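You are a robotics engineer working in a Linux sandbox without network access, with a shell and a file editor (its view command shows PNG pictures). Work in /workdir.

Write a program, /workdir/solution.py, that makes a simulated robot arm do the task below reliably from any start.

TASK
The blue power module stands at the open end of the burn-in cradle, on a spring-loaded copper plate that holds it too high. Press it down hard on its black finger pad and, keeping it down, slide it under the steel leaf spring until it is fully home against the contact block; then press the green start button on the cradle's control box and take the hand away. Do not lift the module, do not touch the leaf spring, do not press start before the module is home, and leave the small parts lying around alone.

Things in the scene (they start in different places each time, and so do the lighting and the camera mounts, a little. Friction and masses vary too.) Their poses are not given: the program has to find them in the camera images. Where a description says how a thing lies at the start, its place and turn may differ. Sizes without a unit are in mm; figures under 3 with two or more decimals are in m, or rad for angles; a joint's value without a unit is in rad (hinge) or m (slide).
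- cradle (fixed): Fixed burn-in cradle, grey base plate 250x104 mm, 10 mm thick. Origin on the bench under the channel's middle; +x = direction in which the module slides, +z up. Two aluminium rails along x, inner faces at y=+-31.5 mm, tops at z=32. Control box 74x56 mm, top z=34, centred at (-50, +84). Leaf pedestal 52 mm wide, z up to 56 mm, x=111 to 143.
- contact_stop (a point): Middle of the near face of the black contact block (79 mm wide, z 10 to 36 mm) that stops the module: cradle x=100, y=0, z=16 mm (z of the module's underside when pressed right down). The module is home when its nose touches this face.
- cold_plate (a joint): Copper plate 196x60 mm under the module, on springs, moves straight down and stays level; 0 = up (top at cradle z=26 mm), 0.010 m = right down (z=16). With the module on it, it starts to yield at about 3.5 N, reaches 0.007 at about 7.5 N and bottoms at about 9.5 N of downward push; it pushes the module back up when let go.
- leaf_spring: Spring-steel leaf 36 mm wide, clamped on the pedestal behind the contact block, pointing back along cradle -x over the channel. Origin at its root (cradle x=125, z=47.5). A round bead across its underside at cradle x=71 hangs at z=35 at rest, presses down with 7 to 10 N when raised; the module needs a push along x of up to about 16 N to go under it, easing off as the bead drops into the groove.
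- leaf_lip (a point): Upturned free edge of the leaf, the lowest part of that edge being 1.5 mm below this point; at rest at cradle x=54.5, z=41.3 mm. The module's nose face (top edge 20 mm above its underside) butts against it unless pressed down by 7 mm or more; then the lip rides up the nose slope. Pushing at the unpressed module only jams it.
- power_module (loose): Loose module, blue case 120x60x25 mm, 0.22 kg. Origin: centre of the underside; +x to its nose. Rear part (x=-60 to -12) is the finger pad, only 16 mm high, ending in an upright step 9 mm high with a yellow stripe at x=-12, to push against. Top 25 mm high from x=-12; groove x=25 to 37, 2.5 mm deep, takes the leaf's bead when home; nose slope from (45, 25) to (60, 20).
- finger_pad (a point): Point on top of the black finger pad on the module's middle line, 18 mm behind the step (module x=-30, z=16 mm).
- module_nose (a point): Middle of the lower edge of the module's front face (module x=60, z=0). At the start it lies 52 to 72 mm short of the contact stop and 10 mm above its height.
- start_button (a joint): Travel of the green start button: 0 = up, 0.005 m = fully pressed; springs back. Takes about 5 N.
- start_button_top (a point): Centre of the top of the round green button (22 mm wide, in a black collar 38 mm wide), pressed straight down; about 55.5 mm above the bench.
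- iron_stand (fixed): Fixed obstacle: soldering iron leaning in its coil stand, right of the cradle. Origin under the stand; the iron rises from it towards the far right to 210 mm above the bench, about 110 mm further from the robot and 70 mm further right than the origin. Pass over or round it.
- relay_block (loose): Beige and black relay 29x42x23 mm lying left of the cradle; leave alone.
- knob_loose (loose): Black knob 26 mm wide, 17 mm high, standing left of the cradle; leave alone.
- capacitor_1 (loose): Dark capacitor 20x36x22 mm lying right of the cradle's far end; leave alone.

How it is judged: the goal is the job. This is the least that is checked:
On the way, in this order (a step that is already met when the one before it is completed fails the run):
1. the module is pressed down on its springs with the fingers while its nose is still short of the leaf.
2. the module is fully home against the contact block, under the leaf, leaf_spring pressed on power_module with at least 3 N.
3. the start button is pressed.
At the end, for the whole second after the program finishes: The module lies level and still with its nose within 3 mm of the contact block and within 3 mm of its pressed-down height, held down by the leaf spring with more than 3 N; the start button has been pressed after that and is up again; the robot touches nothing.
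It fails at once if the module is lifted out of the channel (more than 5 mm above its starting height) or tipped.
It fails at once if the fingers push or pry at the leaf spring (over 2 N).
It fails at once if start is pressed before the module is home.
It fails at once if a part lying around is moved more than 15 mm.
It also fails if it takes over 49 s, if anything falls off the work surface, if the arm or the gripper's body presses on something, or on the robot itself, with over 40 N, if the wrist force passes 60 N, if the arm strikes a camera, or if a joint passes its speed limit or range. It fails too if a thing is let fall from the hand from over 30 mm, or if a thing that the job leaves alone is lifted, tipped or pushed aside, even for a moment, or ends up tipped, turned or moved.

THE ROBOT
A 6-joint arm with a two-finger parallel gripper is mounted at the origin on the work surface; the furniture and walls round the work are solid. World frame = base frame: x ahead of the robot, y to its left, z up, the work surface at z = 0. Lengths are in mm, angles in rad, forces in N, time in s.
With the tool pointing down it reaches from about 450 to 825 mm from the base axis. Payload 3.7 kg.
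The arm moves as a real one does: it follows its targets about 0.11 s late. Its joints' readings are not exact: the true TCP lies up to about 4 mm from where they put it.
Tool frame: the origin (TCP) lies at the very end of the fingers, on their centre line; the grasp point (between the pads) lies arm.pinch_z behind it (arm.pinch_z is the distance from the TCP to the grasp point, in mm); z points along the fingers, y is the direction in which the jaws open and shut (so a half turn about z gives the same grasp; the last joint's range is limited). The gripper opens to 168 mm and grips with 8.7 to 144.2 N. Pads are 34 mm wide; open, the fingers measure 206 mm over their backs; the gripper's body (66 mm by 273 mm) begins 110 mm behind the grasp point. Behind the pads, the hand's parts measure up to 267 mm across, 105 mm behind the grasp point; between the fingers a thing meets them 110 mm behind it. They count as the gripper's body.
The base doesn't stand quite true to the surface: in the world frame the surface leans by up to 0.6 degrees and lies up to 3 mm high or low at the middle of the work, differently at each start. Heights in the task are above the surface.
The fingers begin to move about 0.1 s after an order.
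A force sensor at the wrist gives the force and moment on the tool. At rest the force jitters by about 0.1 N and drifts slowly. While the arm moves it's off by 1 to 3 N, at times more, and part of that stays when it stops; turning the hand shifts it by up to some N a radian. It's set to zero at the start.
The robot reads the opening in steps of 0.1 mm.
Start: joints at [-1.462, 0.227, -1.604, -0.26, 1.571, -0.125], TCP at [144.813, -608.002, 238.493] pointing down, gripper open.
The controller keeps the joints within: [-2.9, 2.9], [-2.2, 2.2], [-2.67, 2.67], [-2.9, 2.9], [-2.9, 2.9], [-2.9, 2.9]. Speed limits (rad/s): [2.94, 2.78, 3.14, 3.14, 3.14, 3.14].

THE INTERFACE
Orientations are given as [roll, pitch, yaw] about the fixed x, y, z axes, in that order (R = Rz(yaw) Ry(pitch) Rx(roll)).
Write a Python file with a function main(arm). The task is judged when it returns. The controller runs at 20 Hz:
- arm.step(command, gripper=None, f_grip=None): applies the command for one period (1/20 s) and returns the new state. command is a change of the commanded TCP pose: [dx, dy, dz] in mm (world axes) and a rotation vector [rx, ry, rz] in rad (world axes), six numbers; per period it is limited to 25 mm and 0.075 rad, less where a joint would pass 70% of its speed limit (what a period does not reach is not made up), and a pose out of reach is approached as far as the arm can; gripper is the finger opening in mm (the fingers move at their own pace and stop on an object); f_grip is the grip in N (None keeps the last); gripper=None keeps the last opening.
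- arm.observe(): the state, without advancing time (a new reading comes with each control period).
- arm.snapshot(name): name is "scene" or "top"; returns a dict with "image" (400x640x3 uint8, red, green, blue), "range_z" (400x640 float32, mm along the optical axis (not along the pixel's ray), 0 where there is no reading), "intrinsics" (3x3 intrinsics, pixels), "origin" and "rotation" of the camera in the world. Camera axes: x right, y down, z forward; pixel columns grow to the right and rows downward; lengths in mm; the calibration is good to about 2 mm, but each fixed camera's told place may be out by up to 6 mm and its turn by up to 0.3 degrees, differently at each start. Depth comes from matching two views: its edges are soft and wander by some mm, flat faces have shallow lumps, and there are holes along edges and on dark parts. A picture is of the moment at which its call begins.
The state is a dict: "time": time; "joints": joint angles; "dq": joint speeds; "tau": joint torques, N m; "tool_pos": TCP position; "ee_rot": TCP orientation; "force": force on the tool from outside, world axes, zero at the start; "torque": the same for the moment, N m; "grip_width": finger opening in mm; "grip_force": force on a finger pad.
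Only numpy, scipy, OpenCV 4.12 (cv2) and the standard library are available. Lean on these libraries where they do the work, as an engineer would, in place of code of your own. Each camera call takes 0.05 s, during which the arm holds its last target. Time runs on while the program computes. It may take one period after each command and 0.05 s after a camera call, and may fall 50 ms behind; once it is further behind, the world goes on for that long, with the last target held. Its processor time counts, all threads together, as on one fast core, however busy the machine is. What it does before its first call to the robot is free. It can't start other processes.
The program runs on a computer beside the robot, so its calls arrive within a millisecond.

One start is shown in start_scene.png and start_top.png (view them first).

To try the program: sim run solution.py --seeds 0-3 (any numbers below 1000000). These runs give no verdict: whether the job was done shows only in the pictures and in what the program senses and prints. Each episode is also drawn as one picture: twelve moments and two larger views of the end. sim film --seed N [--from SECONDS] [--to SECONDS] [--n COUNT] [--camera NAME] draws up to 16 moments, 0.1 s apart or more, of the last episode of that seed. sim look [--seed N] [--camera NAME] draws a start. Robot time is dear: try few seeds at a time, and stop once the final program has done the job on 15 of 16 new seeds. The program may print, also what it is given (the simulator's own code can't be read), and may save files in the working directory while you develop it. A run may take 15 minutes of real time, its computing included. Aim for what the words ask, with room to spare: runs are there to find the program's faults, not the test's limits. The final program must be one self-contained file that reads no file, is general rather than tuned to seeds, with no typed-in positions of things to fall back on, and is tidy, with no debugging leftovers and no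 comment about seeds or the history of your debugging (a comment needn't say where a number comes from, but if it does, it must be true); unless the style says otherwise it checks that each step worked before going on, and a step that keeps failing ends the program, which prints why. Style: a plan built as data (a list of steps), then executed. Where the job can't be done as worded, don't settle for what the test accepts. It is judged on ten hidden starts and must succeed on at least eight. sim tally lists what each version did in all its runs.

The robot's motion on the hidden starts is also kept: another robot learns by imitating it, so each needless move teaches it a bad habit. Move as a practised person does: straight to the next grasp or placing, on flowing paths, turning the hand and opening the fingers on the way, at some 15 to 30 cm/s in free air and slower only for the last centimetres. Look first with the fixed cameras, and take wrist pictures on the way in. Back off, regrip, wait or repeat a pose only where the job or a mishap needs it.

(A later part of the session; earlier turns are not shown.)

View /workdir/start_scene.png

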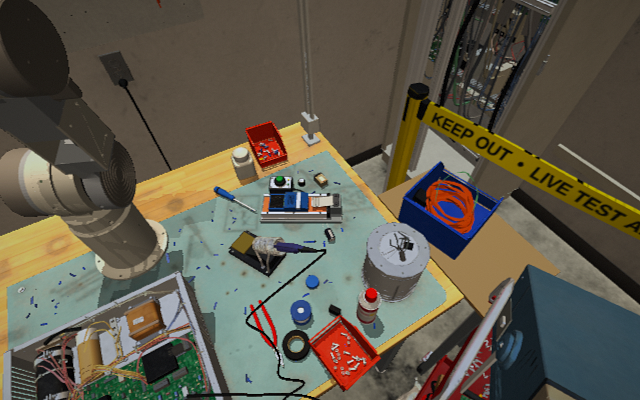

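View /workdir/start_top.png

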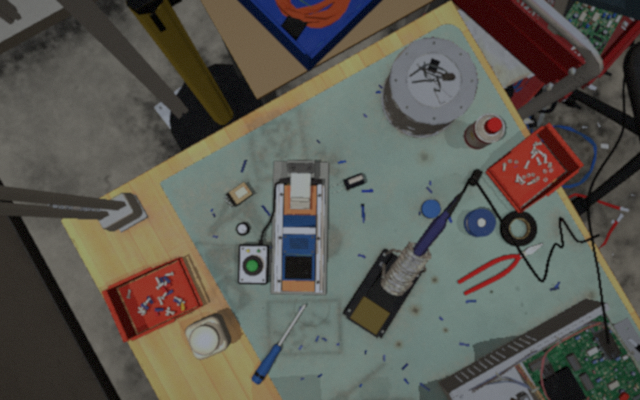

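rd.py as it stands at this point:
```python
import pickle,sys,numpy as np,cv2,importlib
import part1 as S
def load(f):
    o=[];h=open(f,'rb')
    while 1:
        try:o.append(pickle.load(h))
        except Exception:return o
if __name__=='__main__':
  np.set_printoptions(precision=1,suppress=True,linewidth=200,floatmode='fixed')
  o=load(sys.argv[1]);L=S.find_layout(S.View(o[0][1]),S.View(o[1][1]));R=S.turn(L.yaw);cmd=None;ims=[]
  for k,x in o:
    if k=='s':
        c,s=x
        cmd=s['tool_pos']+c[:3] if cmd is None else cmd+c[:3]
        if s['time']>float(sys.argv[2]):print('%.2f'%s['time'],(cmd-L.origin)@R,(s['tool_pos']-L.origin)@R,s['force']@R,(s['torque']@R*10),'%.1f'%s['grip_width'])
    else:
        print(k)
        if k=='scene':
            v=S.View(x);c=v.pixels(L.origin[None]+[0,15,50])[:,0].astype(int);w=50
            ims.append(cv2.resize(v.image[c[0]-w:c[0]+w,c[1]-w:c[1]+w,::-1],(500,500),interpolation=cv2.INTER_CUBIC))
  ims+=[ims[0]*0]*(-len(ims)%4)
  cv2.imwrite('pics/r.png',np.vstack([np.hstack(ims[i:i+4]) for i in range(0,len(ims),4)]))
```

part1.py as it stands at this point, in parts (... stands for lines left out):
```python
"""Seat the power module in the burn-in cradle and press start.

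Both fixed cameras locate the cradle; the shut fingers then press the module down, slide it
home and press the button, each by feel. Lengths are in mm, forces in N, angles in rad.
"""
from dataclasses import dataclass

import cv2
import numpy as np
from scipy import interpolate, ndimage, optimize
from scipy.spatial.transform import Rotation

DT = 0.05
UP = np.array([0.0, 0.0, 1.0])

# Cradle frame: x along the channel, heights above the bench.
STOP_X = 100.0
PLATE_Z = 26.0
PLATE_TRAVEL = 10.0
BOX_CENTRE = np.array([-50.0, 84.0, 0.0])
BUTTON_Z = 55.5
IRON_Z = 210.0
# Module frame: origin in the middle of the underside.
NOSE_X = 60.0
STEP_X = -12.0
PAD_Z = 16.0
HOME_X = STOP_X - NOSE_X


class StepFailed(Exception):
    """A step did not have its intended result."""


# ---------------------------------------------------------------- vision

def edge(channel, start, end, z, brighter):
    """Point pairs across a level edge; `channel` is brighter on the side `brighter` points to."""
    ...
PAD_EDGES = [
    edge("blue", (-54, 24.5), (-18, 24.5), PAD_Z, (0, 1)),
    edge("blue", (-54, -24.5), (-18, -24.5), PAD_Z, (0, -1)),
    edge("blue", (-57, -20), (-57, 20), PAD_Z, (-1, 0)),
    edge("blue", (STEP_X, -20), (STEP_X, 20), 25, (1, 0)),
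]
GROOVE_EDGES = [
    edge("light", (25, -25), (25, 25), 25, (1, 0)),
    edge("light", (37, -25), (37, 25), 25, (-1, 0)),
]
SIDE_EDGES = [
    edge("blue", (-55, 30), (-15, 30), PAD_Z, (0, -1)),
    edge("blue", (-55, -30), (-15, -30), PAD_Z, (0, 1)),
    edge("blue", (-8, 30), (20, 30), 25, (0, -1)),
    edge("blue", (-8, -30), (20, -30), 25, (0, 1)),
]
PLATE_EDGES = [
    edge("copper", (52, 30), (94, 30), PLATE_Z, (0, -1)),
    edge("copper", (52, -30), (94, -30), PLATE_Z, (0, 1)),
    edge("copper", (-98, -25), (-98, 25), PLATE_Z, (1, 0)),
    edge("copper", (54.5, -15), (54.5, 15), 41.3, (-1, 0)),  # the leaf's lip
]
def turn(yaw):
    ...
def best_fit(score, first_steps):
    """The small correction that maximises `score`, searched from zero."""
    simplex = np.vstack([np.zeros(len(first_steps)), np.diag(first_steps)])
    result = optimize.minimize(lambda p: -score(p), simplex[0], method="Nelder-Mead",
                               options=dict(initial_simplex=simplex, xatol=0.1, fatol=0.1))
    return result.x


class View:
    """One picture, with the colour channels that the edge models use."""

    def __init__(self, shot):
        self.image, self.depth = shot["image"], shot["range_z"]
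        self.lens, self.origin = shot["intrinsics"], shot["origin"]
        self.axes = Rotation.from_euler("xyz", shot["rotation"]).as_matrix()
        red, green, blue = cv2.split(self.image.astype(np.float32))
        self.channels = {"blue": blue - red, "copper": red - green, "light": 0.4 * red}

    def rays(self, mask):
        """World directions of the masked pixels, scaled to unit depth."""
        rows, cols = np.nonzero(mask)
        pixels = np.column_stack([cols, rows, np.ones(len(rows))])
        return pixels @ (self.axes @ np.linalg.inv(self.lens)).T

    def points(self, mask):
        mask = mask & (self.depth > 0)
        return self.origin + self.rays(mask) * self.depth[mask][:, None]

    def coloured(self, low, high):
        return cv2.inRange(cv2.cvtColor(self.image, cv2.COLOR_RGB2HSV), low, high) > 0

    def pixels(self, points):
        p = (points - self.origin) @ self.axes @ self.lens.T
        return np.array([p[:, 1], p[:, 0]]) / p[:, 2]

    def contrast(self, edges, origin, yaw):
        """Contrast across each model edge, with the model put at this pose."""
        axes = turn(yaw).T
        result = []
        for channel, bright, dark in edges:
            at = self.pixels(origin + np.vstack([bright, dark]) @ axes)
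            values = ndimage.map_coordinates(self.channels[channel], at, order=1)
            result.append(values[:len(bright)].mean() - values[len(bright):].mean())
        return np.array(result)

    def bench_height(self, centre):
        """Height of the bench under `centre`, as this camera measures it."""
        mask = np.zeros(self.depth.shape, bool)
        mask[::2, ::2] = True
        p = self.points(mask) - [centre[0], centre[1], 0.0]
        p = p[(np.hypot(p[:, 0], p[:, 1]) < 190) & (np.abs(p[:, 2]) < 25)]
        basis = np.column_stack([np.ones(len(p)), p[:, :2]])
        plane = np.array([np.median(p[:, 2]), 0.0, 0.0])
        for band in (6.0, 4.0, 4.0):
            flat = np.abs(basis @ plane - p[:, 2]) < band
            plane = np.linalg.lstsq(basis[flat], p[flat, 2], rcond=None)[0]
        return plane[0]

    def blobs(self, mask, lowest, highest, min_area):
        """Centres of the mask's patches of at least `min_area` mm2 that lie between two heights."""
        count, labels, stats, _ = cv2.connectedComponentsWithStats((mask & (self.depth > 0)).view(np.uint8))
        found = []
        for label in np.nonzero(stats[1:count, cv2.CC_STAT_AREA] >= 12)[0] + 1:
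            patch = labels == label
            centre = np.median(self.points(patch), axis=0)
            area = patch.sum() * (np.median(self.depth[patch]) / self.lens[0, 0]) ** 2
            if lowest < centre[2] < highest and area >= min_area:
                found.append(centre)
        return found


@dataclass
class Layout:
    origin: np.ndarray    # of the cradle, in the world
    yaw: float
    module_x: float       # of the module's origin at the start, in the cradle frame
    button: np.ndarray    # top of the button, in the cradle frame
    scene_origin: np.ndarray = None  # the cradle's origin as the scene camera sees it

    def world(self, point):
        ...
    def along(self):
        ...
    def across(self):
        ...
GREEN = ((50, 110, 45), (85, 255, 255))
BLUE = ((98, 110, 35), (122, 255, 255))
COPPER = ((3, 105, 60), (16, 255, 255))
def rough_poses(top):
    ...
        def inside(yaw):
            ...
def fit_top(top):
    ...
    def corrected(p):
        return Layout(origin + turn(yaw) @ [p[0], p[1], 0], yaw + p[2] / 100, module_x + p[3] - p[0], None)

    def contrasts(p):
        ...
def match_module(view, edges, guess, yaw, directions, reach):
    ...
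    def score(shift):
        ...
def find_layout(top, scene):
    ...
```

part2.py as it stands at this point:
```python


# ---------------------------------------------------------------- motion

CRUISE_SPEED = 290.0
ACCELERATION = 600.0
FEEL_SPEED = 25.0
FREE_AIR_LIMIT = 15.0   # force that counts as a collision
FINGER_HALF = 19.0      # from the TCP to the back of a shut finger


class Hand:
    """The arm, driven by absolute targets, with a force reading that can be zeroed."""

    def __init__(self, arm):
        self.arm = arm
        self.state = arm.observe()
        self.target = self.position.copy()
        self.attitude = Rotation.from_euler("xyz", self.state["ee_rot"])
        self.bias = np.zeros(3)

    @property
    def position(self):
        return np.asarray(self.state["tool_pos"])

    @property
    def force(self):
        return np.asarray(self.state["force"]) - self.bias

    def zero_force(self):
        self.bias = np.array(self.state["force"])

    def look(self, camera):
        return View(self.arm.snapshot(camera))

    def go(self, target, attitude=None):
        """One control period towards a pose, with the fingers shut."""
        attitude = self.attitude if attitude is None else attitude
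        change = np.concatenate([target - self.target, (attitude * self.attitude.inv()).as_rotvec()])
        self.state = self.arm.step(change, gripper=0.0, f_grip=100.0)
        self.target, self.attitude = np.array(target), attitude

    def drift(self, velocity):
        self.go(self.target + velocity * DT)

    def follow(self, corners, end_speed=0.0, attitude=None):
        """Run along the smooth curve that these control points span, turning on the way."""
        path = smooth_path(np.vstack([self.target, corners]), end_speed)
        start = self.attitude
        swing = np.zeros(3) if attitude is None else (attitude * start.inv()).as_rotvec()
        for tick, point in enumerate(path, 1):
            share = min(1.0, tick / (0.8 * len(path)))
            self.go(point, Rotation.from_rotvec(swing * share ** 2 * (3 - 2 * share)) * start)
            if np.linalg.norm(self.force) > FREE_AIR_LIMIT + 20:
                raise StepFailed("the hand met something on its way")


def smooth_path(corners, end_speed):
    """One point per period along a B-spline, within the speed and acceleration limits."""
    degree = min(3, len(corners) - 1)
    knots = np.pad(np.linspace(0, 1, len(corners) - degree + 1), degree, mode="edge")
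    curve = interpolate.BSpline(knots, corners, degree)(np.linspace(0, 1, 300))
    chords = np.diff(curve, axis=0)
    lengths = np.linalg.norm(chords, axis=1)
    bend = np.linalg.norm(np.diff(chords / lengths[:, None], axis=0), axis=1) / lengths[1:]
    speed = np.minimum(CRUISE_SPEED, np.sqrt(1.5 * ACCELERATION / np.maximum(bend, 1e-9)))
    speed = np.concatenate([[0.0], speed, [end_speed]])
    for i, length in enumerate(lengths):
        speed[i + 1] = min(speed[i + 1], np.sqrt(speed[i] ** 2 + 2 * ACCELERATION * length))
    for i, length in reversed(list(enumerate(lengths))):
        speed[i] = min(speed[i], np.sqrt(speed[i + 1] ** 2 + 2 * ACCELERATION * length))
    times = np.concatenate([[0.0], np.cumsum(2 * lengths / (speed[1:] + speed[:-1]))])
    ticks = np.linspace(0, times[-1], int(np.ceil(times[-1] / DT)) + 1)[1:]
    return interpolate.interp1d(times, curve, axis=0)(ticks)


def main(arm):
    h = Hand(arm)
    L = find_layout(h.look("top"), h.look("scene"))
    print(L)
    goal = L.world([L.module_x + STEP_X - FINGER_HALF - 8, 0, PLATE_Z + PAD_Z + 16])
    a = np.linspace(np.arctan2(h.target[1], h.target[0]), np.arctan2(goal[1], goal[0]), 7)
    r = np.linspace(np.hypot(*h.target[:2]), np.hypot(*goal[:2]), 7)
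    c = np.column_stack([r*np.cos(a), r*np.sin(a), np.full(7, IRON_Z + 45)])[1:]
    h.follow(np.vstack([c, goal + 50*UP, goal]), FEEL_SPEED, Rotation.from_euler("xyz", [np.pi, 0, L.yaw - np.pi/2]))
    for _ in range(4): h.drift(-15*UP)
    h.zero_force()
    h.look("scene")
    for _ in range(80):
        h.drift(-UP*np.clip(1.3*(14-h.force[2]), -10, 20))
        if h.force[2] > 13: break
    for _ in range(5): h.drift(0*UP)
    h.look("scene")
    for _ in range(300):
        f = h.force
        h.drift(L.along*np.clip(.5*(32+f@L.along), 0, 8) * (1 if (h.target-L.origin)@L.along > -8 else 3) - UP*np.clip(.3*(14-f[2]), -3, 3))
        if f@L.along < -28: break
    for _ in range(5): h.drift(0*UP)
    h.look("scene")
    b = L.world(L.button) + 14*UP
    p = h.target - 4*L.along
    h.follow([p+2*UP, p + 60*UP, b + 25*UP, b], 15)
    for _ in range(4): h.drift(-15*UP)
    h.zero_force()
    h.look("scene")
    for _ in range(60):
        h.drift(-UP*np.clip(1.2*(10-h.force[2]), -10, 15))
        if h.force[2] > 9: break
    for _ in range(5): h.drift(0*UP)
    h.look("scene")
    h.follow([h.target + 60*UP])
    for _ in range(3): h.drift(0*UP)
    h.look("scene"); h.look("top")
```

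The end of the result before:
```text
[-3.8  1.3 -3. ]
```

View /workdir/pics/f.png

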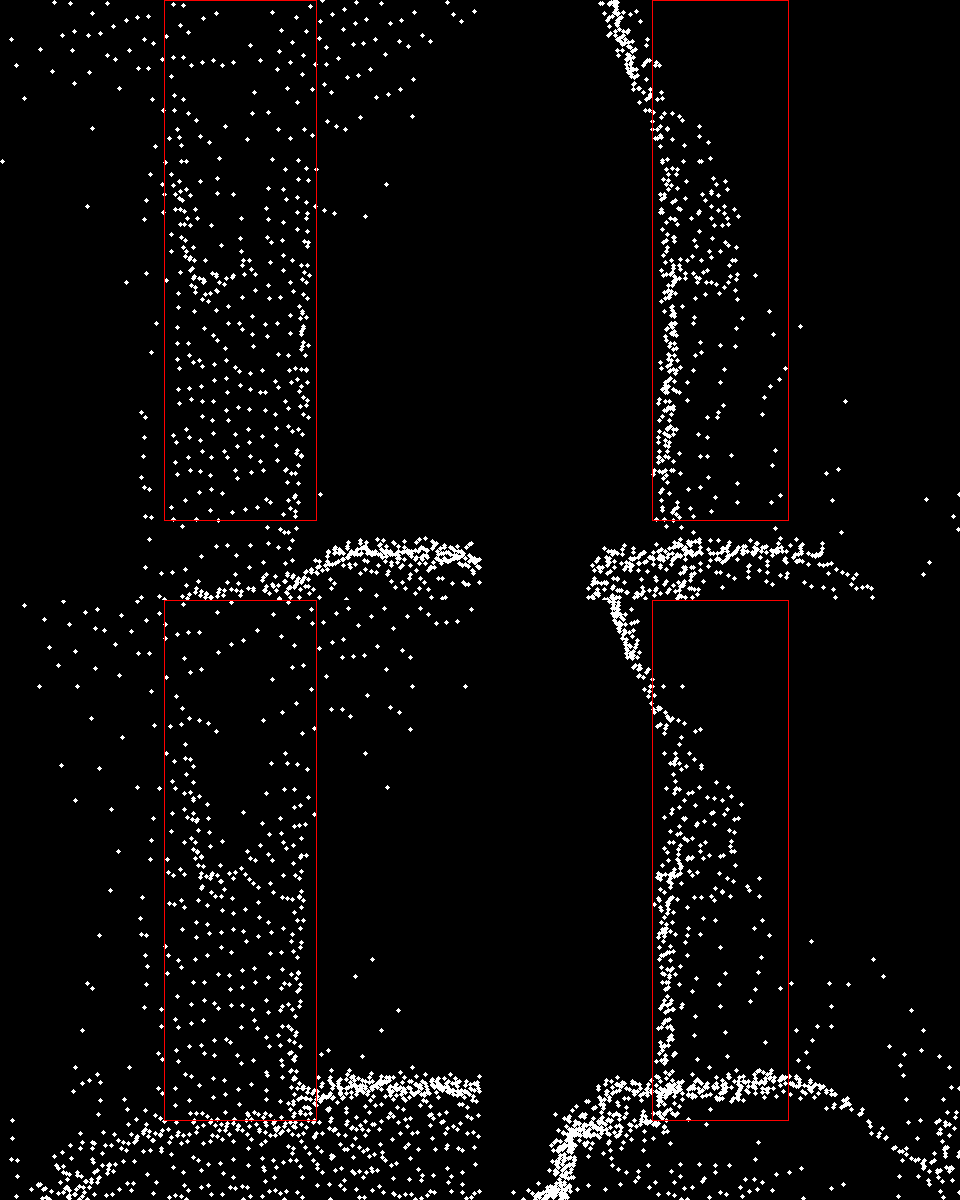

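```bash
cd /workdir; python3 - <<'E'
s=open('part1.py').read()
s=s.replace('''Both fixed cameras locate the cradle; the shut fingers then press the module down, slide it
home and press the button, each by feel. Lengths are in mm, forces in N, angles in rad.
"""
from dataclasses import dataclass
''','''Both fixed cameras locate the cradle, and the scene camera lines the fingers up on the way in.
The shut fingers then press the module down, slide it home and press the button, each by feel.
Lengths are in mm, forces in N, angles in rad.
"""
from collections import Counter
from dataclasses import dataclass
from typing import Callable, Optional
''')
s=s.replace('''HOME_X = STOP_X - NOSE_X
''','''HOME_X = STOP_X - NOSE_X
# Half the footprint of the shut fingers, with the jaws' direction along the channel.
FINGERS_ALONG = 19.0
FINGERS_ACROSS = 17.0
''')
s=s.replace("BUTTON_Z = 55.5\n","BUTTON_Z = 55.5\nBUTTON_TRAVEL = 5.0\n")
s=s.replace('''    module_x: float       # of the module's origin at the start, in the cradle frame
    button: np.ndarray    # top of the button, in the cradle frame
    scene_origin: np.ndarray = None  # the cradle's origin as the scene camera sees it
''','''    module_x: float       # of the module's origin when last seen, in the cradle frame
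    button: Optional[np.ndarray] = None        # top of the button, in the cradle frame
    scene_origin: Optional[np.ndarray] = None  # the cradle's origin as the scene camera sees it
''').replace("module_x + p[3] - p[0], None)","module_x + p[3] - p[0])")
s+='''

def module_from_home(scene, layout, reach):
    """How far the module lies short of the stop and above its pressed-down height."""
    home = layout.scene_origin + turn(layout.yaw) @ [HOME_X, 0, PLATE_Z - PLATE_TRAVEL]
    directions = np.array([-layout.along, UP])
    middle = np.array([reach / 2, PLATE_TRAVEL / 2])
    shift, contrast = match_module(scene, PAD_EDGES, home + middle @ directions, layout.yaw,
                                   directions, middle + 6)
    if contrast < 8:
        raise StepFailed("the scene camera does not see the module's pad")
    return middle + shift


def finger_offset(scene, layout, tcp):
    """Level offset of the shut fingers, as the scene camera sees them, from the reported TCP."""
    axes = turn(layout.yaw)
    row, col = scene.pixels(tcp[None] + 30 * UP)[:, 0].astype(int)
    window = np.zeros(scene.depth.shape, bool)
    window[max(row - 30, 0):row + 30, max(col - 30, 0):col + 30] = True
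    p = (scene.points(window) - tcp) @ axes
    p = p[(np.abs(p[:, :2]).max(axis=1) < 42) & (p[:, 2] > 10) & (p[:, 2] < 50)]
    if len(p) < 40:
        raise StepFailed("the scene camera does not see the fingers")
    away = np.sign((tcp - scene.origin) @ layout.across)
    depth = away * p[:, 1]
    face = np.abs(depth - np.percentile(depth, 30)) < 4
    along = np.percentile(p[face, 0], [3, 97]).mean()
    return axes @ [along, away * (np.median(depth[face]) + FINGERS_ACROSS), 0.0]
'''
open('part1.py','w').write(s)
E
cat > part2.py <<'E'


# ---------------------------------------------------------------- motion

CRUISE_SPEED = 280.0
ACCELERATION = 500.0
FEEL_SPEED = 28.0
CREEP_SPEED = 4.0       # the arm is stiff: hard stops are met at this speed
TOUCH_FORCE = 2.5
BUMP_FORCE = 15.0


def smooth_path(corners, start_speed, end_speed):
    """One point per period along a B-spline, within the speed and acceleration limits."""
    degree = min(3, len(corners) - 1)
    knots = np.pad(np.linspace(0, 1, len(corners) - degree + 1), degree, mode="edge")
    curve = interpolate.BSpline(knots, corners, degree)(np.linspace(0, 1, 300))
    chords = np.diff(curve, axis=0)
    lengths = np.maximum(np.linalg.norm(chords, axis=1), 1e-9)
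    bend = np.linalg.norm(np.diff(chords / lengths[:, None], axis=0), axis=1) / lengths[1:]
    speed = np.minimum(CRUISE_SPEED, np.sqrt(2 * ACCELERATION / np.maximum(bend, 1e-9)))
    speed = np.concatenate([[start_speed], speed, [end_speed]])
    for i, length in enumerate(lengths):
        speed[i + 1] = min(speed[i + 1], np.sqrt(speed[i] ** 2 + 2 * ACCELERATION * length))
    for i, length in reversed(list(enumerate(lengths))):
        speed[i] = min(speed[i], np.sqrt(speed[i + 1] ** 2 + 2 * ACCELERATION * length))
    times = np.concatenate([[0.0], np.cumsum(2 * lengths / (speed[1:] + speed[:-1]))])
    ticks = np.linspace(0, times[-1], max(1, round(times[-1] / DT)) + 1)[1:]
    return interpolate.interp1d(times, curve, axis=0)(ticks)


class Hand:
    """The arm, driven by absolute targets, with a force reading that can be zeroed."""

    def __init__(self, arm):
        self.arm = arm
        self.state = arm.observe()
        self.target = self.position.copy()
        self.attitude = Rotation.from_euler("xyz", self.state["ee_rot"])
        self.speed = 0.0
        self.bias = np.zeros(3)

    @property
    def position(self):
        return np.asarray(self.state["tool_pos"])

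    @property
    def force(self):
        return np.asarray(self.state["force"]) - self.bias

    def look(self, camera):
        self.state = self.arm.observe()
        return View(self.arm.snapshot(camera))

    def go(self, target, attitude=None):
        """One control period towards a pose, with the fingers shut."""
        attitude = self.attitude if attitude is None else attitude
        change = np.concatenate([target - self.target, (attitude * self.attitude.inv()).as_rotvec()])
        self.state = self.arm.step(change, gripper=0.0, f_grip=100.0)
        self.speed = np.linalg.norm(change[:3]) / DT
        self.target, self.attitude = np.array(target), attitude

    def drift(self, velocity):
        self.go(self.target + velocity * DT)

    def follow(self, corners, end_speed=0.0, attitude=None, leaving=False):
        """Run along the smooth curve that these control points span, turning on the way.

        A force ends the move, except in the first moments of one that is `leaving` a contact.
        """
        path = smooth_path(np.vstack([self.target, corners]), self.speed, end_speed)
        start = self.attitude
        swing = np.zeros(3) if attitude is None else (attitude * start.inv()).as_rotvec()
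        for tick, point in enumerate(path, 1):
            share = min(1.0, tick / (0.8 * len(path)))
            self.go(point, Rotation.from_rotvec(swing * share ** 2 * (3 - 2 * share)) * start)
            if np.linalg.norm(self.force) > BUMP_FORCE and not (leaving and tick <= 5):
                raise StepFailed("the hand met something on its way")

    def press(self, force, spring_force, lowest):
        """Feel down onto a sprung part and push it to its stop; returns how far it sank.

        The hand slows so as to be creeping when the spring takes its full `spring_force`.
        """
        self.bias += self.force
        touched = None
        while self.force[2] < force:
            if self.target[2] < lowest:
                raise StepFailed("nothing firm under the fingers")
            if self.force[2] < TOUCH_FORCE:
                self.bias += 0.2 * self.force
                touched = self.position[2]
            speed = np.interp(self.force[2], [TOUCH_FORCE, spring_force], [FEEL_SPEED, CREEP_SPEED])
            self.drift(-speed * UP)
        return touched - self.position[2]

    def unload(self, back):
        """Drop the push at once, moving off the contact upwards and in the direction `back`."""
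        self.go(self.position + 0.6 * (UP + back))
        self.speed = 20.0


# ---------------------------------------------------------------- steps

STEP_CLEARANCE = 5.0    # between the landing fingers and the module's step
HOLD_FORCE = 13.0
SLIDE_SPEED = 35.0
JAM_FORCE = 30.0
BUTTON_FORCE = 9.0
LOOK_SPEED = 70.0
HOME_TOLERANCE = 3.0


@dataclass
class Job:
    hand: Hand
    layout: Optional[Layout] = None

    def over_pad(self, height):
        x = self.layout.module_x + STEP_X - STEP_CLEARANCE - FINGERS_ALONG
        return self.layout.world([x, 0.0, PLATE_Z + PAD_Z + height])

    def over_button(self, height):
        return self.layout.world(self.layout.button + height * UP)


def locate(job):
    job.layout = find_layout(job.hand.look("top"), job.hand.look("scene"))


def reach_pad(job):
    """Swing round the base above the soldering iron and curve down towards the pad."""
    hand, goal = job.hand, job.over_pad(42)
    if np.linalg.norm(goal - hand.target) > 250:
        ends = np.array([hand.target, goal])
        bearing = np.linspace(*np.arctan2(ends[:, 1], ends[:, 0]), 7)
        radius = np.linspace(*np.hypot(ends[:, 0], ends[:, 1]), 7)
        corners = np.column_stack([radius * np.cos(bearing), radius * np.sin(bearing),
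                                   np.full(7, IRON_Z + 45)])[1:]
    else:
        corners = [hand.target + 15 * UP]
    jaws_along_channel = Rotation.from_euler("xyz", [np.pi, 0.0, job.layout.yaw - np.pi / 2])
    hand.follow(np.vstack([corners, goal + 30 * UP, goal]), LOOK_SPEED, jaws_along_channel)


def line_up(job):
    """Fingers and module in the same camera: its mounting error and the arm's own drop out."""
    hand, layout = job.hand, job.layout
    scene = hand.look("scene")
    origin = layout.scene_origin - finger_offset(scene, layout, hand.position)
    if np.linalg.norm((origin - layout.origin)[:2]) > 18:
        raise StepFailed("the fingers are not where the cameras put them")
    layout.origin[:2] = origin[:2]
    hand.follow([hand.target - 6 * UP, job.over_pad(26), job.over_pad(13)], FEEL_SPEED)


def press_module(job):
    hand, layout = job.hand, job.layout
    sank = hand.press(HOLD_FORCE, 9.5, job.over_pad(-PLATE_TRAVEL - 12)[2])
    short_of_leaf = HOME_X - layout.module_x > 45
    if short_of_leaf and sank < 0.75 * PLATE_TRAVEL:
        raise StepFailed(f"the module went down only {sank:.1f} mm")
    layout.origin[2] = hand.position[2] - (PLATE_Z - PLATE_TRAVEL + PAD_Z)


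def slide_home(job):
    """Push along the channel, holding the module down, until the push rises at the stop.

    The fingers may slip on the pad as far as the step, so the stop can come that much later
    than the measured gap says; all of that stretch is taken at a creep.
    """
    hand, layout = job.hand, job.layout
    earliest = hand.position @ layout.along + HOME_X - layout.module_x
    running_pushes = []
    while True:
        force = hand.force
        push = -force @ layout.along
        left = earliest - hand.position @ layout.along
        if 2 < left < 12:
            running_pushes.append(push)
        stop_force = np.clip(np.median(running_pushes or [JAM_FORCE]) + 6, 20, JAM_FORCE - 3)
        if left < 2 and push > stop_force:
            hand.unload(-layout.along)
            return
        if push > JAM_FORCE:
            raise StepFailed(f"the module jammed {left:.0f} mm short of the stop")
        if left < -STEP_CLEARANCE - 10:
            raise StepFailed("the module never met the stop")
        speed = min(SLIDE_SPEED, hand.speed + 10, 3.5 * (left - 1), 3.0 * (JAM_FORCE - 3 - push))
        hand.drift(max(speed, CREEP_SPEED) * layout.along
                   + np.clip(0.4 * (force[2] - HOLD_FORCE), -3, 3) * UP
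                   + np.clip(0.3 * force @ layout.across, -2, 2) * layout.across)


def reach_button(job):
    """Off the pad, up and away from the step, then over in one arc."""
    hand, back = job.hand, -job.layout.along
    hand.follow([hand.target + 3 * back + 7 * UP, hand.target + 5 * back + 58 * UP,
                 job.over_button(38), job.over_button(10)], FEEL_SPEED, leaving=True)


def confirm_home(job):
    short, high = module_from_home(job.hand.look("scene"), job.layout, 6.0)
    print(f"module seen {short:.1f} mm short of the stop and {high:.1f} mm above its lowest")
    if short > HOME_TOLERANCE or high > PLATE_TRAVEL / 2:
        raise StepFailed("the module is not home")


def press_button(job):
    sank = job.hand.press(BUTTON_FORCE, 5.0, job.over_button(-BUTTON_TRAVEL - 6)[2])
    print(f"button went down {sank:.1f} mm")
    if sank < 0.8 * BUTTON_TRAVEL:
        raise StepFailed("the button did not go right down")


def withdraw(job):
    hand = job.hand
    hand.follow([hand.target + 90 * UP], leaving=True)
    for _ in range(3):
        hand.go(hand.target)
    if np.linalg.norm(hand.force) > BUMP_FORCE / 2:
        raise StepFailed("the hand still touches something")


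def back_off(job):
    """Let go and rise straight up until the fingers are clear of the cradle."""
    hand = job.hand
    hand.unload(-0.5 * job.layout.along)
    rise = max(job.over_button(55)[2] - hand.target[2], 15.0)
    hand.follow([hand.target + rise * UP], leaving=True)


def find_module_again(job):
    short, _ = module_from_home(job.hand.look("scene"), job.layout, 78.0)
    job.layout.module_x = HOME_X - short


def return_to_button(job):
    job.hand.follow([job.over_button(10)], FEEL_SPEED)


# ---------------------------------------------------------------- plan

MAX_ATTEMPTS = 3


@dataclass(frozen=True)
class Step:
    name: str
    action: Callable                 # raises StepFailed unless it sees that it worked
    recovery: tuple = ()             # actions that prepare another attempt
    resume_at: Optional[str] = None  # step that the next attempt starts from; by default this one


SEAT_AGAIN = dict(recovery=(find_module_again,), resume_at="reach the pad")

PLAN = [
    Step("locate the cradle", locate),
    Step("reach the pad", reach_pad),
    Step("line up with the pad", line_up, resume_at="reach the pad"),
    Step("press the module down", press_module, **SEAT_AGAIN),
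    Step("slide the module home", slide_home, **SEAT_AGAIN),
    Step("reach the button", reach_button, **SEAT_AGAIN),
    Step("confirm that the module is home", confirm_home, **SEAT_AGAIN),
    Step("press start", press_button, recovery=(return_to_button,)),
    Step("take the hand away", withdraw),
]


def execute(plan, job):
    """Run the steps in order; after a failure, back off and try again a limited number of times."""
    names = [step.name for step in plan]
    failures = Counter()
    index = 0
    while index < len(plan):
        step = plan[index]
        try:
            step.action(job)
            index += 1
        except StepFailed as failure:
            print(f"'{step.name}' failed: {failure}")
            failures[step.name] += 1
            if job.layout is not None:
                back_off(job)
            if failures[step.name] == MAX_ATTEMPTS:
                raise StepFailed(f"'{step.name}' failed {MAX_ATTEMPTS} times") from failure
            for action in step.recovery:
                action(job)
            index = names.index(step.resume_at or step.name)


def main(arm):
    try:
        execute(PLAN, Job(Hand(arm)))
        print("Done: the module is home and start has been pressed.")
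    except StepFailed as failure:
        print(f"Stopped: {failure}")
E
rm data/r*; cat part1.py part2.py > solution.py; cat solution.py wrap.py > dev.py; sim run dev.py --seeds 1; python3 rd.py data/r*.pkl 3.7
```

View /workdir/pics/r.png

```text
seed 1: stopped at 11.37 s: the force at the wrist passed 60 N (11.37 s, 0.08 s of it while the program computed)
  peaks (forces smoothed over 0.04 s; joint_speed as a share of its limit): {'wrist_N': 61.46, 'joint_speed': 0.35}
  printed:
    /workdir/data/r7c0db6.pkl
    module seen -2.9 mm short of the stop and -1.1 mm above its lowest
    button went down 3.8 mm
    'press start' failed: the button did not go right down
seed 1 drawn, picture: /workdir/pics/film_7_1.png
1 run
top
scene
3.73 [-56.6 -10.3 193.7] [-52.8 -19.3 222.8] [-0.0  1.9  1.6] [2.0 0.8 0.0] 0.4
3.78 [-57.5  -7.1 180.0] [-54.2 -13.3 211.1] [0.4 2.1 1.8] [1.8 0.7 0.0] 0.4
3.83 [-58.1  -4.6 166.2] [-55.4  -8.8 197.9] [-0.4  1.4  0.4] [ 1.4  0.7 -0.0] 0.4
3.88 [-58.5  -2.9 152.4] [-56.4  -5.5 184.0] [-0.6  0.8 -0.1] [1.0 0.7 0.0] 0.4
3.93 [-58.8  -1.7 139.5] [-57.2  -3.1 169.9] [-1.4  1.1 -1.8] [0.8 0.6 0.1] 0.4
3.98 [-59.0  -0.9 127.8] [-57.9  -1.5 155.8] [-0.4  1.2 -0.9] [ 0.6  0.3 -0.0] 0.4
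4.03 [-59.1  -0.5 117.3] [-58.6  -0.3 142.4] [ 0.0  1.3 -1.5] [0.4 0.3 0.0] 0.4
4.08 [-59.2  -0.2 108.2] [-59.3   0.3 130.0] [-0.1  0.2 -1.1] [0.4 0.2 0.0] 0.4
4.13 [-59.2  -0.1 100.2] [-59.8   0.7 118.9] [ 0.2  0.5 -1.2] [ 0.3  0.2 -0.0] 0.4
4.18 [-59.2  -0.0  93.6] [-60.1   0.9 109.3] [-0.2 -0.1 -1.2] [0.1 0.3 0.1] 0.4
4.23 [-59.2  -0.0  88.2] [-60.4   1.0 101.0] [ 0.3 -0.4 -1.5] [0.2 0.1 0.1] 0.4
4.28 [-59.2   0.0  84.0] [-60.6   1.0  94.0] [ 0.2  0.2 -1.4] [-0.0  0.1 -0.0] 0.4
scene
4.38 [-59.3  -0.3  78.9] [-61.4   1.0  84.1] [-0.6  0.4 -2.3] [0.1 1.1 0.0] 0.4
4.43 [-59.3  -0.9  72.3] [-60.7   1.0  82.2] [-0.7 -0.2 -0.2] [-0.0  1.0  0.1] 0.4
4.48 [-59.4  -1.4  65.9] [-58.5   0.8  80.5] [0.4 0.4 2.6] [ 0.3 -0.4  0.0] 0.4
4.53 [-59.4  -1.7  60.8] [-57.2   0.5  76.6] [1.1 0.3 2.6] [ 0.2 -0.8 -0.0] 0.4
4.58 [-59.4  -1.8  57.2] [-57.5   0.1  70.4] [ 0.7 -0.5  1.3] [-0.0 -0.2  0.0] 0.4
4.63 [-59.4  -1.8  55.0] [-58.9  -0.3  63.8] [ 1.2 -0.2 -1.1] [-0.2  0.3 -0.0] 0.4
4.68 [-59.4  -1.8  53.6] [-60.3  -0.5  58.3] [ 0.0 -0.5 -2.2] [-0.1  0.6  0.0] 0.4
4.73 [-59.4  -1.8  52.2] [-61.0  -0.6  54.9] [-0.2  0.2 -1.6] [0.2 0.8 0.0] 0.4
4.78 [-59.4  -1.8  50.8] [-60.6  -0.8  53.4] [-0.2  0.1 -1.1] [ 0.1  0.5 -0.0] 0.4
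4.83 [-59.4  -1.8  49.4] [-59.7  -1.0  52.9] [0.1 0.1 0.2] [-0.1  0.1  0.0] 0.4
4.88 [-59.4  -1.8  48.0] [-58.8  -1.3  52.6] [ 0.2 -0.1  0.5] [-0.0 -0.0  0.0] 0.4
4.93 [-59.4  -1.8  46.6] [-58.3  -1.5  51.8] [-0.1  0.0  0.7] [-0.0 -0.0 -0.1] 0.4
4.98 [-59.4  -1.8  45.2] [-58.2  -1.7  50.4] [-0.3 -0.5  0.8] [-0.0  0.1  0.1] 0.4
5.03 [-59.4  -1.8  43.8] [-58.4  -1.9  48.7] [-0.1 -0.1  0.5] [-0.0  0.2  0.0] 0.4
5.08 [-59.4  -1.8  42.4] [-58.7  -2.0  46.8] [-0.2  0.5  0.1] [ 0.0  0.2 -0.0] 0.4
5.13 [-59.4  -1.8  41.0] [-59.0  -2.1  45.0] [0.4 0.1 0.2] [-0.0  0.3 -0.0] 0.4
5.18 [-59.4  -1.8  39.6] [-59.2  -2.2  43.3] [-0.0  0.2  0.4] [-0.1  0.3 -0.0] 0.4
5.23 [-59.4  -1.8  38.2] [-59.2  -2.2  41.8] [-2.0  1.1  3.7] [2.0 6.9 0.1] 0.4
5.28 [-59.4  -1.8  37.0] [-59.2  -2.2  40.4] [-2.3  0.5  4.6] [1.7 7.1 0.1] 0.4
5.33 [-59.4  -1.8  35.9] [-59.2  -2.2  39.0] [-2.5  0.7  5.5] [2.0 7.4 0.1] 0.4
5.38 [-59.4  -1.8  35.1] [-59.2  -2.2  37.7] [-2.4  0.6  6.2] [2.5 7.5 0.1] 0.4
5.43 [-59.4  -1.8  34.3] [-59.2  -2.2  36.6] [-2.4  0.5  6.7] [2.7 8.3 0.0] 0.4
5.48 [-59.4  -1.8  33.6] [-59.2  -2.2  35.7] [-3.0  0.9  7.3] [2.7 9.7 0.1] 0.4
5.53 [-59.4  -1.8  33.0] [-59.2  -2.2  34.9] [-3.3  0.8  8.2] [ 2.9 11.1  0.1] 0.4
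5.58 [-59.4  -1.8  32.5] [-59.2  -2.2  34.2] [-3.3  0.6  8.3] [ 2.1 10.6  0.1] 0.4
5.63 [-59.4  -1.8  32.1] [-59.2  -2.2  33.7] [-3.2  0.6  8.6] [ 1.7 11.1  0.1] 0.4
5.68 [-59.4  -1.8  31.7] [-59.1  -2.2  33.3] [-3.6  0.4  8.7] [ 1.7 11.4  0.2] 0.4
5.73 [-59.4  -1.8  31.4] [-59.0  -2.2  32.9] [-3.7  0.5  9.1] [ 1.5 11.5  0.2] 0.4
5.78 [-59.4  -1.8  31.1] [-59.0  -2.2  32.6] [-3.8  0.2  9.6] [ 1.6 12.5  0.2] 0.4
5.83 [-59.4  -1.8  30.9] [-58.7  -2.2  32.5] [-6.3  0.2 18.0] [ 1.8 20.4  0.1] 0.4
5.88 [-58.7  -1.8  31.0] [-58.4  -2.2  32.5] [-7.0  0.3 20.5] [ 1.8 22.6  0.2] 0.4
5.93 [-57.5  -1.8  31.2] [-58.3  -2.2  32.3] [-10.4   0.2  28.5] [ 1.9 32.3  0.1] 0.4
5.98 [-55.8  -1.8  31.3] [-57.8  -2.3  32.5] [-8.8  0.1 21.7] [ 2.0 25.0  0.0] 0.4
6.03 [-54.0  -1.8  31.5] [-56.8  -2.3  32.6] [-6.0 -0.1 15.1] [ 1.7 17.8  0.1] 0.4
6.08 [-52.3  -1.8  31.5] [-55.4  -2.3  32.5] [-5.0 -0.0 14.0] [ 1.6 16.7  0.1] 0.4
6.13 [-50.5  -1.8  31.5] [-53.8  -2.4  32.6] [-4.4  0.5 12.2] [ 1.5 14.9  0.1] 0.4
6.18 [-48.8  -1.8  31.5] [-52.1  -2.4  32.5] [-5.0  0.2 13.2] [ 1.6 15.6  0.1] 0.4
6.23 [-47.0  -1.8  31.5] [-50.3  -2.5  32.5] [-5.2  0.7 13.8] [ 1.6 16.4  0.1] 0.4
6.28 [-45.3  -1.8  31.5] [-48.5  -2.5  32.5] [-5.4  0.3 14.2] [ 1.6 16.9  0.1] 0.4
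6.33 [-43.5  -1.8  31.5] [-46.8  -2.5  32.5] [-5.6  0.5 14.2] [ 1.6 17.0  0.1] 0.4
6.38 [-41.8  -1.8  31.6] [-45.0  -2.6  32.5] [-5.5  0.4 13.9] [ 1.5 16.5  0.2] 0.4
6.43 [-40.0  -1.8  31.6] [-43.3  -2.6  32.5] [-4.6  0.7 13.8] [ 1.6 16.1  0.1] 0.4
6.48 [-38.3  -1.8  31.6] [-41.6  -2.7  32.5] [-4.7  0.1 12.7] [ 1.6 15.5  0.1] 0.4
6.53 [-36.5  -1.8  31.6] [-39.8  -2.7  32.5] [-4.7  0.3 12.6] [ 1.4 15.1  0.1] 0.4
6.58 [-34.8  -1.8  31.6] [-38.1  -2.8  32.4] [-4.8  0.3 12.6] [ 1.5 14.9  0.2] 0.4
6.63 [-33.0  -1.8  31.6] [-36.4  -2.8  32.4] [-4.5  0.1 12.5] [ 1.4 14.9  0.1] 0.4
6.68 [-31.3  -1.8  31.5] [-34.6  -2.9  32.4] [-5.1 -0.1 12.4] [ 1.3 15.0  0.2] 0.4
6.73 [-29.5  -1.8  31.5] [-32.9  -2.9  32.4] [-5.0 -0.3 12.8] [ 1.2 15.0  0.1] 0.4
6.78 [-27.8  -1.8  31.5] [-31.1  -2.9  32.4] [-5.0  0.3 12.3] [ 1.1 15.0  0.1] 0.4
6.83 [-26.0  -1.8  31.5] [-29.4  -2.9  32.4] [-4.8  0.3 11.9] [ 1.1 14.9  0.0] 0.4
6.88 [-24.3  -1.8  31.5] [-27.6  -2.9  32.4] [-6.8  0.2 14.2] [ 1.3 22.2  0.2] 0.4
6.93 [-22.5  -1.8  31.5] [-26.0  -2.9  32.3] [-11.3   0.3  20.4] [ 1.4 33.4  0.3] 0.4
6.98 [-20.8  -1.8  31.6] [-24.3  -2.9  32.3] [-13.6  -0.1  21.5] [ 1.0 41.3  0.1] 0.4
7.03 [-19.0  -1.8  31.8] [-22.8  -2.9  32.2] [-17.2  -0.0  27.1] [ 1.3 51.0  0.1] 0.4
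7.08 [-17.6  -1.8  31.9] [-21.1  -2.9  32.3] [-16.8  -0.2  21.1] [ 1.1 52.0  0.1] 0.4
7.13 [-16.1  -1.8  32.1] [-19.8  -2.9  32.2] [-20.4   0.4  28.4] [ 1.2 58.7  0.1] 0.4
7.18 [-15.1  -1.8  32.2] [-18.4  -2.9  32.2] [-19.3   0.1  23.5] [ 1.1 54.8  0.1] 0.4
7.23 [-13.9  -1.8  32.4] [-17.2  -2.8  32.2] [-18.4  -0.2  22.2] [ 1.1 53.1  0.1] 0.4
7.28 [-12.7  -1.8  32.5] [-16.2  -2.8  32.2] [-18.1  -0.3  20.7] [ 1.1 52.0  0.1] 0.4
7.33 [-11.3  -1.8  32.7] [-15.2  -2.8  32.2] [-17.8   0.1  18.4] [ 1.1 49.9  0.1] 0.4
7.38 [-10.0  -1.8  32.8] [-14.2  -2.8  32.2] [-17.3  -0.0  16.2] [ 1.0 48.2  0.1] 0.4
7.43 [-8.5 -1.8 32.9] [-13.0  -2.8  32.2] [-16.7   0.1  14.6] [ 0.9 47.0  0.1] 0.4
7.48 [-7.0 -1.8 32.9] [-11.8  -2.9  32.2] [-16.9   0.2  13.8] [ 0.9 46.6  0.1] 0.4
7.53 [-5.5 -1.8 32.9] [-10.5  -2.9  32.2] [-17.2   0.0  13.2] [ 0.8 47.1  0.1] 0.4
7.58 [-4.1 -1.8 32.9] [-9.0 -2.9 32.2] [-17.4   0.0  13.9] [ 0.7 47.7  0.1] 0.4
7.63 [-2.6 -1.8 32.9] [-7.6 -2.9 32.2] [-17.6   0.1  14.3] [ 0.8 48.8  0.2] 0.4
7.68 [-1.3 -1.8 33.0] [-6.0 -2.9 32.2] [-10.8  -0.4   7.6] [ 0.7 31.3  0.1] 0.4
7.73 [ 0.4 -1.8 32.8] [-4.6 -2.9 32.2] [-11.3   0.1   8.5] [ 0.9 31.1  0.1] 0.4
7.78 [ 1.8 -1.8 32.7] [-3.0 -2.9 32.2] [-10.0  -0.3   5.4] [ 0.8 27.6  0.1] 0.4
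7.83 [ 3.0 -1.8 32.6] [-1.4 -2.9 32.1] [-10.6   0.4   7.3] [ 1.0 28.9  0.1] 0.4
7.88 [ 3.8 -1.8 32.5] [ 0.1 -2.9 32.1] [-10.7   0.2   9.0] [ 0.9 30.9  0.1] 0.4
7.93 [ 4.4 -1.8 32.4] [ 1.4 -2.9 32.1] [-11.4  -0.1  11.8] [ 1.1 32.9  0.1] 0.4
7.98 [ 4.8 -1.8 32.4] [ 2.4 -2.9 32.1] [-10.8  -0.1  12.6] [ 1.0 31.6  0.1] 0.4
8.03 [ 5.0 -1.8 32.4] [ 3.2 -2.9 32.1] [-8.9  0.2 10.1] [ 1.2 26.5  0.1] 0.4
8.08 [ 5.2 -1.8 32.3] [ 3.7 -3.0 32.1] [-6.7  0.2  8.1] [ 1.4 20.5  0.1] 0.4
8.13 [ 5.4 -1.8 32.2] [ 4.0 -3.0 32.1] [-5.3  0.3  5.9] [ 1.4 16.4  0.1] 0.4
8.18 [ 5.6 -1.8 32.1] [ 4.3 -3.0 32.1] [-4.0  0.1  5.0] [ 1.1 13.3  0.0] 0.4
8.23 [ 5.8 -1.8 31.9] [ 4.5 -3.0 32.1] [-3.9  0.4  6.1] [ 1.1 12.5  0.1] 0.4
8.28 [ 6.0 -1.8 31.8] [ 4.8 -3.0 32.1] [-3.6  0.4  8.1] [ 1.5 11.2  0.1] 0.4
8.33 [ 6.2 -1.8 31.7] [ 5.2 -3.0 32.1] [-2.5  0.1  8.8] [1.4 8.5 0.0] 0.4
8.38 [ 6.4 -1.8 31.6] [ 5.6 -3.0 32.1] [-1.1  0.1  7.2] [ 1.1  3.8 -0.1] 0.4
8.43 [ 6.6 -1.8 31.5] [ 5.9 -3.0 32.1] [1.1 0.3 6.2] [ 0.7 -2.1 -0.2] 0.4
8.48 [ 6.8 -1.8 31.3] [ 6.3 -3.0 32.1] [-0.8  0.1  6.9] [0.7 3.2 0.0] 0.4
8.53 [ 7.0 -1.8 31.2] [ 6.5 -3.0 32.0] [-8.5  0.2 18.8] [ 1.5 26.2  0.3] 0.4
8.58 [ 7.2 -1.8 31.3] [ 6.6 -3.0 32.0] [-13.9  -0.2  25.7] [ 0.2 42.4  0.3] 0.4
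8.63 [ 7.4 -1.8 31.5] [ 6.8 -3.0 32.0] [-14.2  -0.2  24.9] [ 0.2 43.1  0.1] 0.4
8.68 [ 7.6 -1.8 31.6] [ 6.9 -3.0 32.0] [-13.3  -0.3  19.6] [ 0.1 40.0  0.1] 0.4
8.73 [ 7.8 -1.8 31.8] [ 7.0 -3.0 32.0] [-12.6  -0.4  19.1] [ 0.0 38.1  0.0] 0.4
8.78 [ 8.0 -1.8 31.9] [ 7.1 -3.0 32.0] [-12.7  -0.2  17.5] [ 0.3 37.6  0.1] 0.4
8.83 [ 8.2 -1.8 32.0] [ 7.1 -3.0 32.0] [-11.7  -0.0  15.1] [ 0.7 34.4 -0.0] 0.4
8.88 [ 8.4 -1.8 32.0] [ 7.2 -3.0 32.0] [-12.3  -0.0  14.5] [ 0.9 36.3 -0.1] 0.4
8.93 [ 8.6 -1.8 32.0] [ 7.3 -3.0 32.0] [-11.3   0.1  12.9] [ 1.2 32.6  0.0] 0.4
8.98 [ 8.8 -1.8 32.0] [ 7.5 -3.0 32.0] [-11.3   0.3  12.9] [ 1.4 32.6  0.1] 0.4
9.03 [ 9.0 -1.8 32.0] [ 7.6 -3.0 32.0] [-11.0   0.0  12.8] [ 1.5 32.5  0.0] 0.4
9.08 [ 9.2 -1.8 32.0] [ 7.8 -3.0 32.0] [-11.2   0.2  13.1] [ 1.6 32.7  0.0] 0.4
9.13 [ 9.4 -1.8 32.0] [ 8.1 -3.0 32.0] [-11.3   0.3  13.3] [ 1.7 32.8  0.1] 0.4
9.18 [ 9.6 -1.8 32.0] [ 8.3 -3.0 32.0] [-11.1   0.1  13.5] [ 1.6 32.9  0.1] 0.4
9.23 [ 9.8 -1.8 32.0] [ 8.5 -3.0 32.0] [-11.1   0.4  13.5] [ 1.7 32.9  0.1] 0.4
9.28 [10.0 -1.8 32.0] [ 8.7 -3.0 32.0] [-11.1   0.3  13.3] [ 1.3 32.8  0.1] 0.4
9.33 [10.2 -1.8 32.0] [ 8.8 -3.0 32.0] [-11.1  -0.1  13.2] [ 0.3 32.8 -0.0] 0.4
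9.38 [10.4 -1.8 32.0] [ 9.0 -3.0 32.0] [-11.5  -0.2  13.1] [ 0.3 32.9  0.1] 0.4
9.43 [10.6 -1.8 32.0] [ 9.2 -3.0 32.0] [-11.7  -0.1  13.7] [ 0.4 34.5 -0.1] 0.4
9.48 [10.8 -1.8 32.1] [ 9.4 -3.0 32.0] [-12.7  -0.0  14.8] [ 0.5 37.2 -0.0] 0.4
9.53 [11.0 -1.8 32.1] [ 9.5 -3.0 32.0] [-19.9  -0.3  22.6] [ 0.4 56.4  0.1] 0.4
9.58 [ 8.9 -3.0 32.6] [ 9.5 -3.0 31.9] [-23.9  -0.1  28.4] [ 0.8 68.0  0.1] 0.4
9.63 [ 8.4 -3.0 34.1] [ 9.4 -3.0 32.0] [-5.7  1.6 11.0] [ 5.1 17.9 -0.2] 0.4
9.68 [ 7.6 -2.9 36.8] [ 8.8 -3.2 32.4] [0.7 0.2 0.1] [ 0.3 -0.7  0.0] 0.4
9.73 [ 6.8 -2.7 40.7] [ 7.5 -3.5 33.2] [ 0.3 -0.2 -0.9] [-0.2 -0.1  0.0] 0.4
9.78 [ 5.7 -2.0 45.8] [ 6.1 -3.5 35.2] [-0.2 -0.2 -1.4] [ 0.1  0.2 -0.0] 0.4
9.83 [ 4.3 -0.7 52.0] [ 5.0 -3.4 39.0] [ 0.3 -0.6 -1.5] [-0.4 -0.0 -0.0] 0.4
9.88 [ 2.3  1.8 59.0] [ 4.2 -3.0 44.4] [ 0.5 -1.0 -1.0] [-0.8 -0.4  0.1] 0.4
9.93 [-0.7  5.7 66.3] [ 3.1 -1.9 50.9] [ 1.1 -1.0 -1.1] [-1.2 -0.7  0.0] 0.4
9.98 [-4.7 11.7 73.4] [ 1.4  0.4 58.2] [ 1.2 -1.1 -0.9] [-1.7 -0.9  0.0] 0.4
10.03 [-10.0  19.6  79.5] [-1.0  4.2 65.9] [ 1.4 -2.1 -0.2] [-2.0 -1.0 -0.0] 0.4
10.08 [-16.4  29.4  84.0] [-4.4  9.8 73.5] [ 2.2 -2.3  0.6] [-2.3 -1.1  0.1] 0.4
10.13 [-23.2  39.9  86.9] [-8.8 17.5 80.4] [ 1.7 -2.1  1.5] [-2.0 -1.0  0.0] 0.4
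10.18 [-29.6  49.7  88.2] [-14.3  27.0  86.0] [ 0.6 -0.4  2.8] [-1.0 -0.2  0.1] 0.4
10.23 [-35.2  58.5  87.9] [-20.4  37.4  89.8] [ 0.1 -0.1  3.2] [ 0.2  0.4 -0.1] 0.4
10.28 [-40.2  66.2  86.4] [-26.5  47.7  91.7] [ 0.4 -0.1  2.0] [ 1.0  0.9 -0.0] 0.4
10.33 [-44.2  72.6  83.6] [-32.4  57.1  91.7] [-0.2  0.5  1.0] [1.5 1.4 0.0] 0.4
10.38 [-47.3  77.3  79.7] [-37.7  65.2  90.0] [-0.6  1.2  1.3] [ 1.8  1.5 -0.1] 0.4
10.43 [-49.1  80.3  75.3] [-41.9  71.8  87.3] [-0.9  1.6  2.0] [2.0 1.6 0.0] 0.4
10.48 [-50.0  81.6  71.2] [-45.1  76.7  83.3] [-0.2  1.3  1.3] [2.1 1.3 0.0] 0.4
10.53 [-50.3  82.1  68.0] [-47.6  79.8  78.4] [-0.7  1.2 -0.1] [ 1.8  1.2 -0.1] 0.4
10.58 [-50.4  82.2  66.0] [-49.5  81.3  73.3] [-0.2  1.4 -0.7] [ 1.3  0.9 -0.0] 0.4
scene
10.68 [-50.4  82.2  64.6] [-51.7  81.4  65.7] [-0.7 -0.5 -1.7] [-0.1  0.6 -0.1] 0.4
10.73 [-50.4  82.2  63.2] [-51.6  81.3  64.5] [-0.4 -0.1 -1.2] [-0.1  0.7 -0.0] 0.4
10.78 [-50.4  82.2  61.8] [-50.7  81.3  64.4] [0.3 0.5 0.0] [-0.1 -0.1  0.0] 0.4
10.83 [-50.4  82.2  60.4] [-49.8  81.3  64.2] [0.2 0.3 0.6] [-0.1 -0.2  0.0] 0.4
10.88 [-50.4  82.2  59.0] [-49.4  81.4  63.4] [ 0.4 -0.1  0.7] [-0.0 -0.1  0.1] 0.4
10.93 [-50.4  82.2  57.6] [-49.4  81.4  62.1] [0.1 0.1 0.5] [ 0.2  0.0 -0.0] 0.4
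10.98 [-50.4  82.2  56.2] [-49.6  81.3  60.4] [ 0.1 -0.0  0.4] [-0.0  0.2  0.1] 0.4
11.03 [-50.4  82.2  54.8] [-49.9  81.3  58.7] [-0.1 -0.1  0.4] [-0.1  0.3  0.0] 0.4
11.08 [-50.4  82.2  53.4] [-50.1  81.3  57.0] [-0.5  0.2  0.6] [ 0.1  0.2 -0.0] 0.4
11.13 [-50.4  82.2  52.0] [-50.2  81.3  55.4] [-0.3 -0.0  1.9] [-0.4  1.2  0.0] 0.4
11.18 [-50.4  82.2  50.6] [-50.1  81.3  54.0] [-1.6 -0.2  3.0] [-0.7  4.9  0.1] 0.4
11.23 [-50.4  82.2  49.2] [-50.1  81.4  52.6] [-2.1 -0.5  4.0] [-1.4  6.4  0.1] 0.4
11.28 [-50.4  82.2  48.0] [-50.2  81.4  51.2] [-2.5 -0.5  4.9] [-1.4  8.2  0.2] 0.4
11.33 [-50.4  82.2  47.3] [-49.8  81.4  50.2] [-26.3  -4.3  43.9] [-12.6  79.2   0.5] 0.5
```

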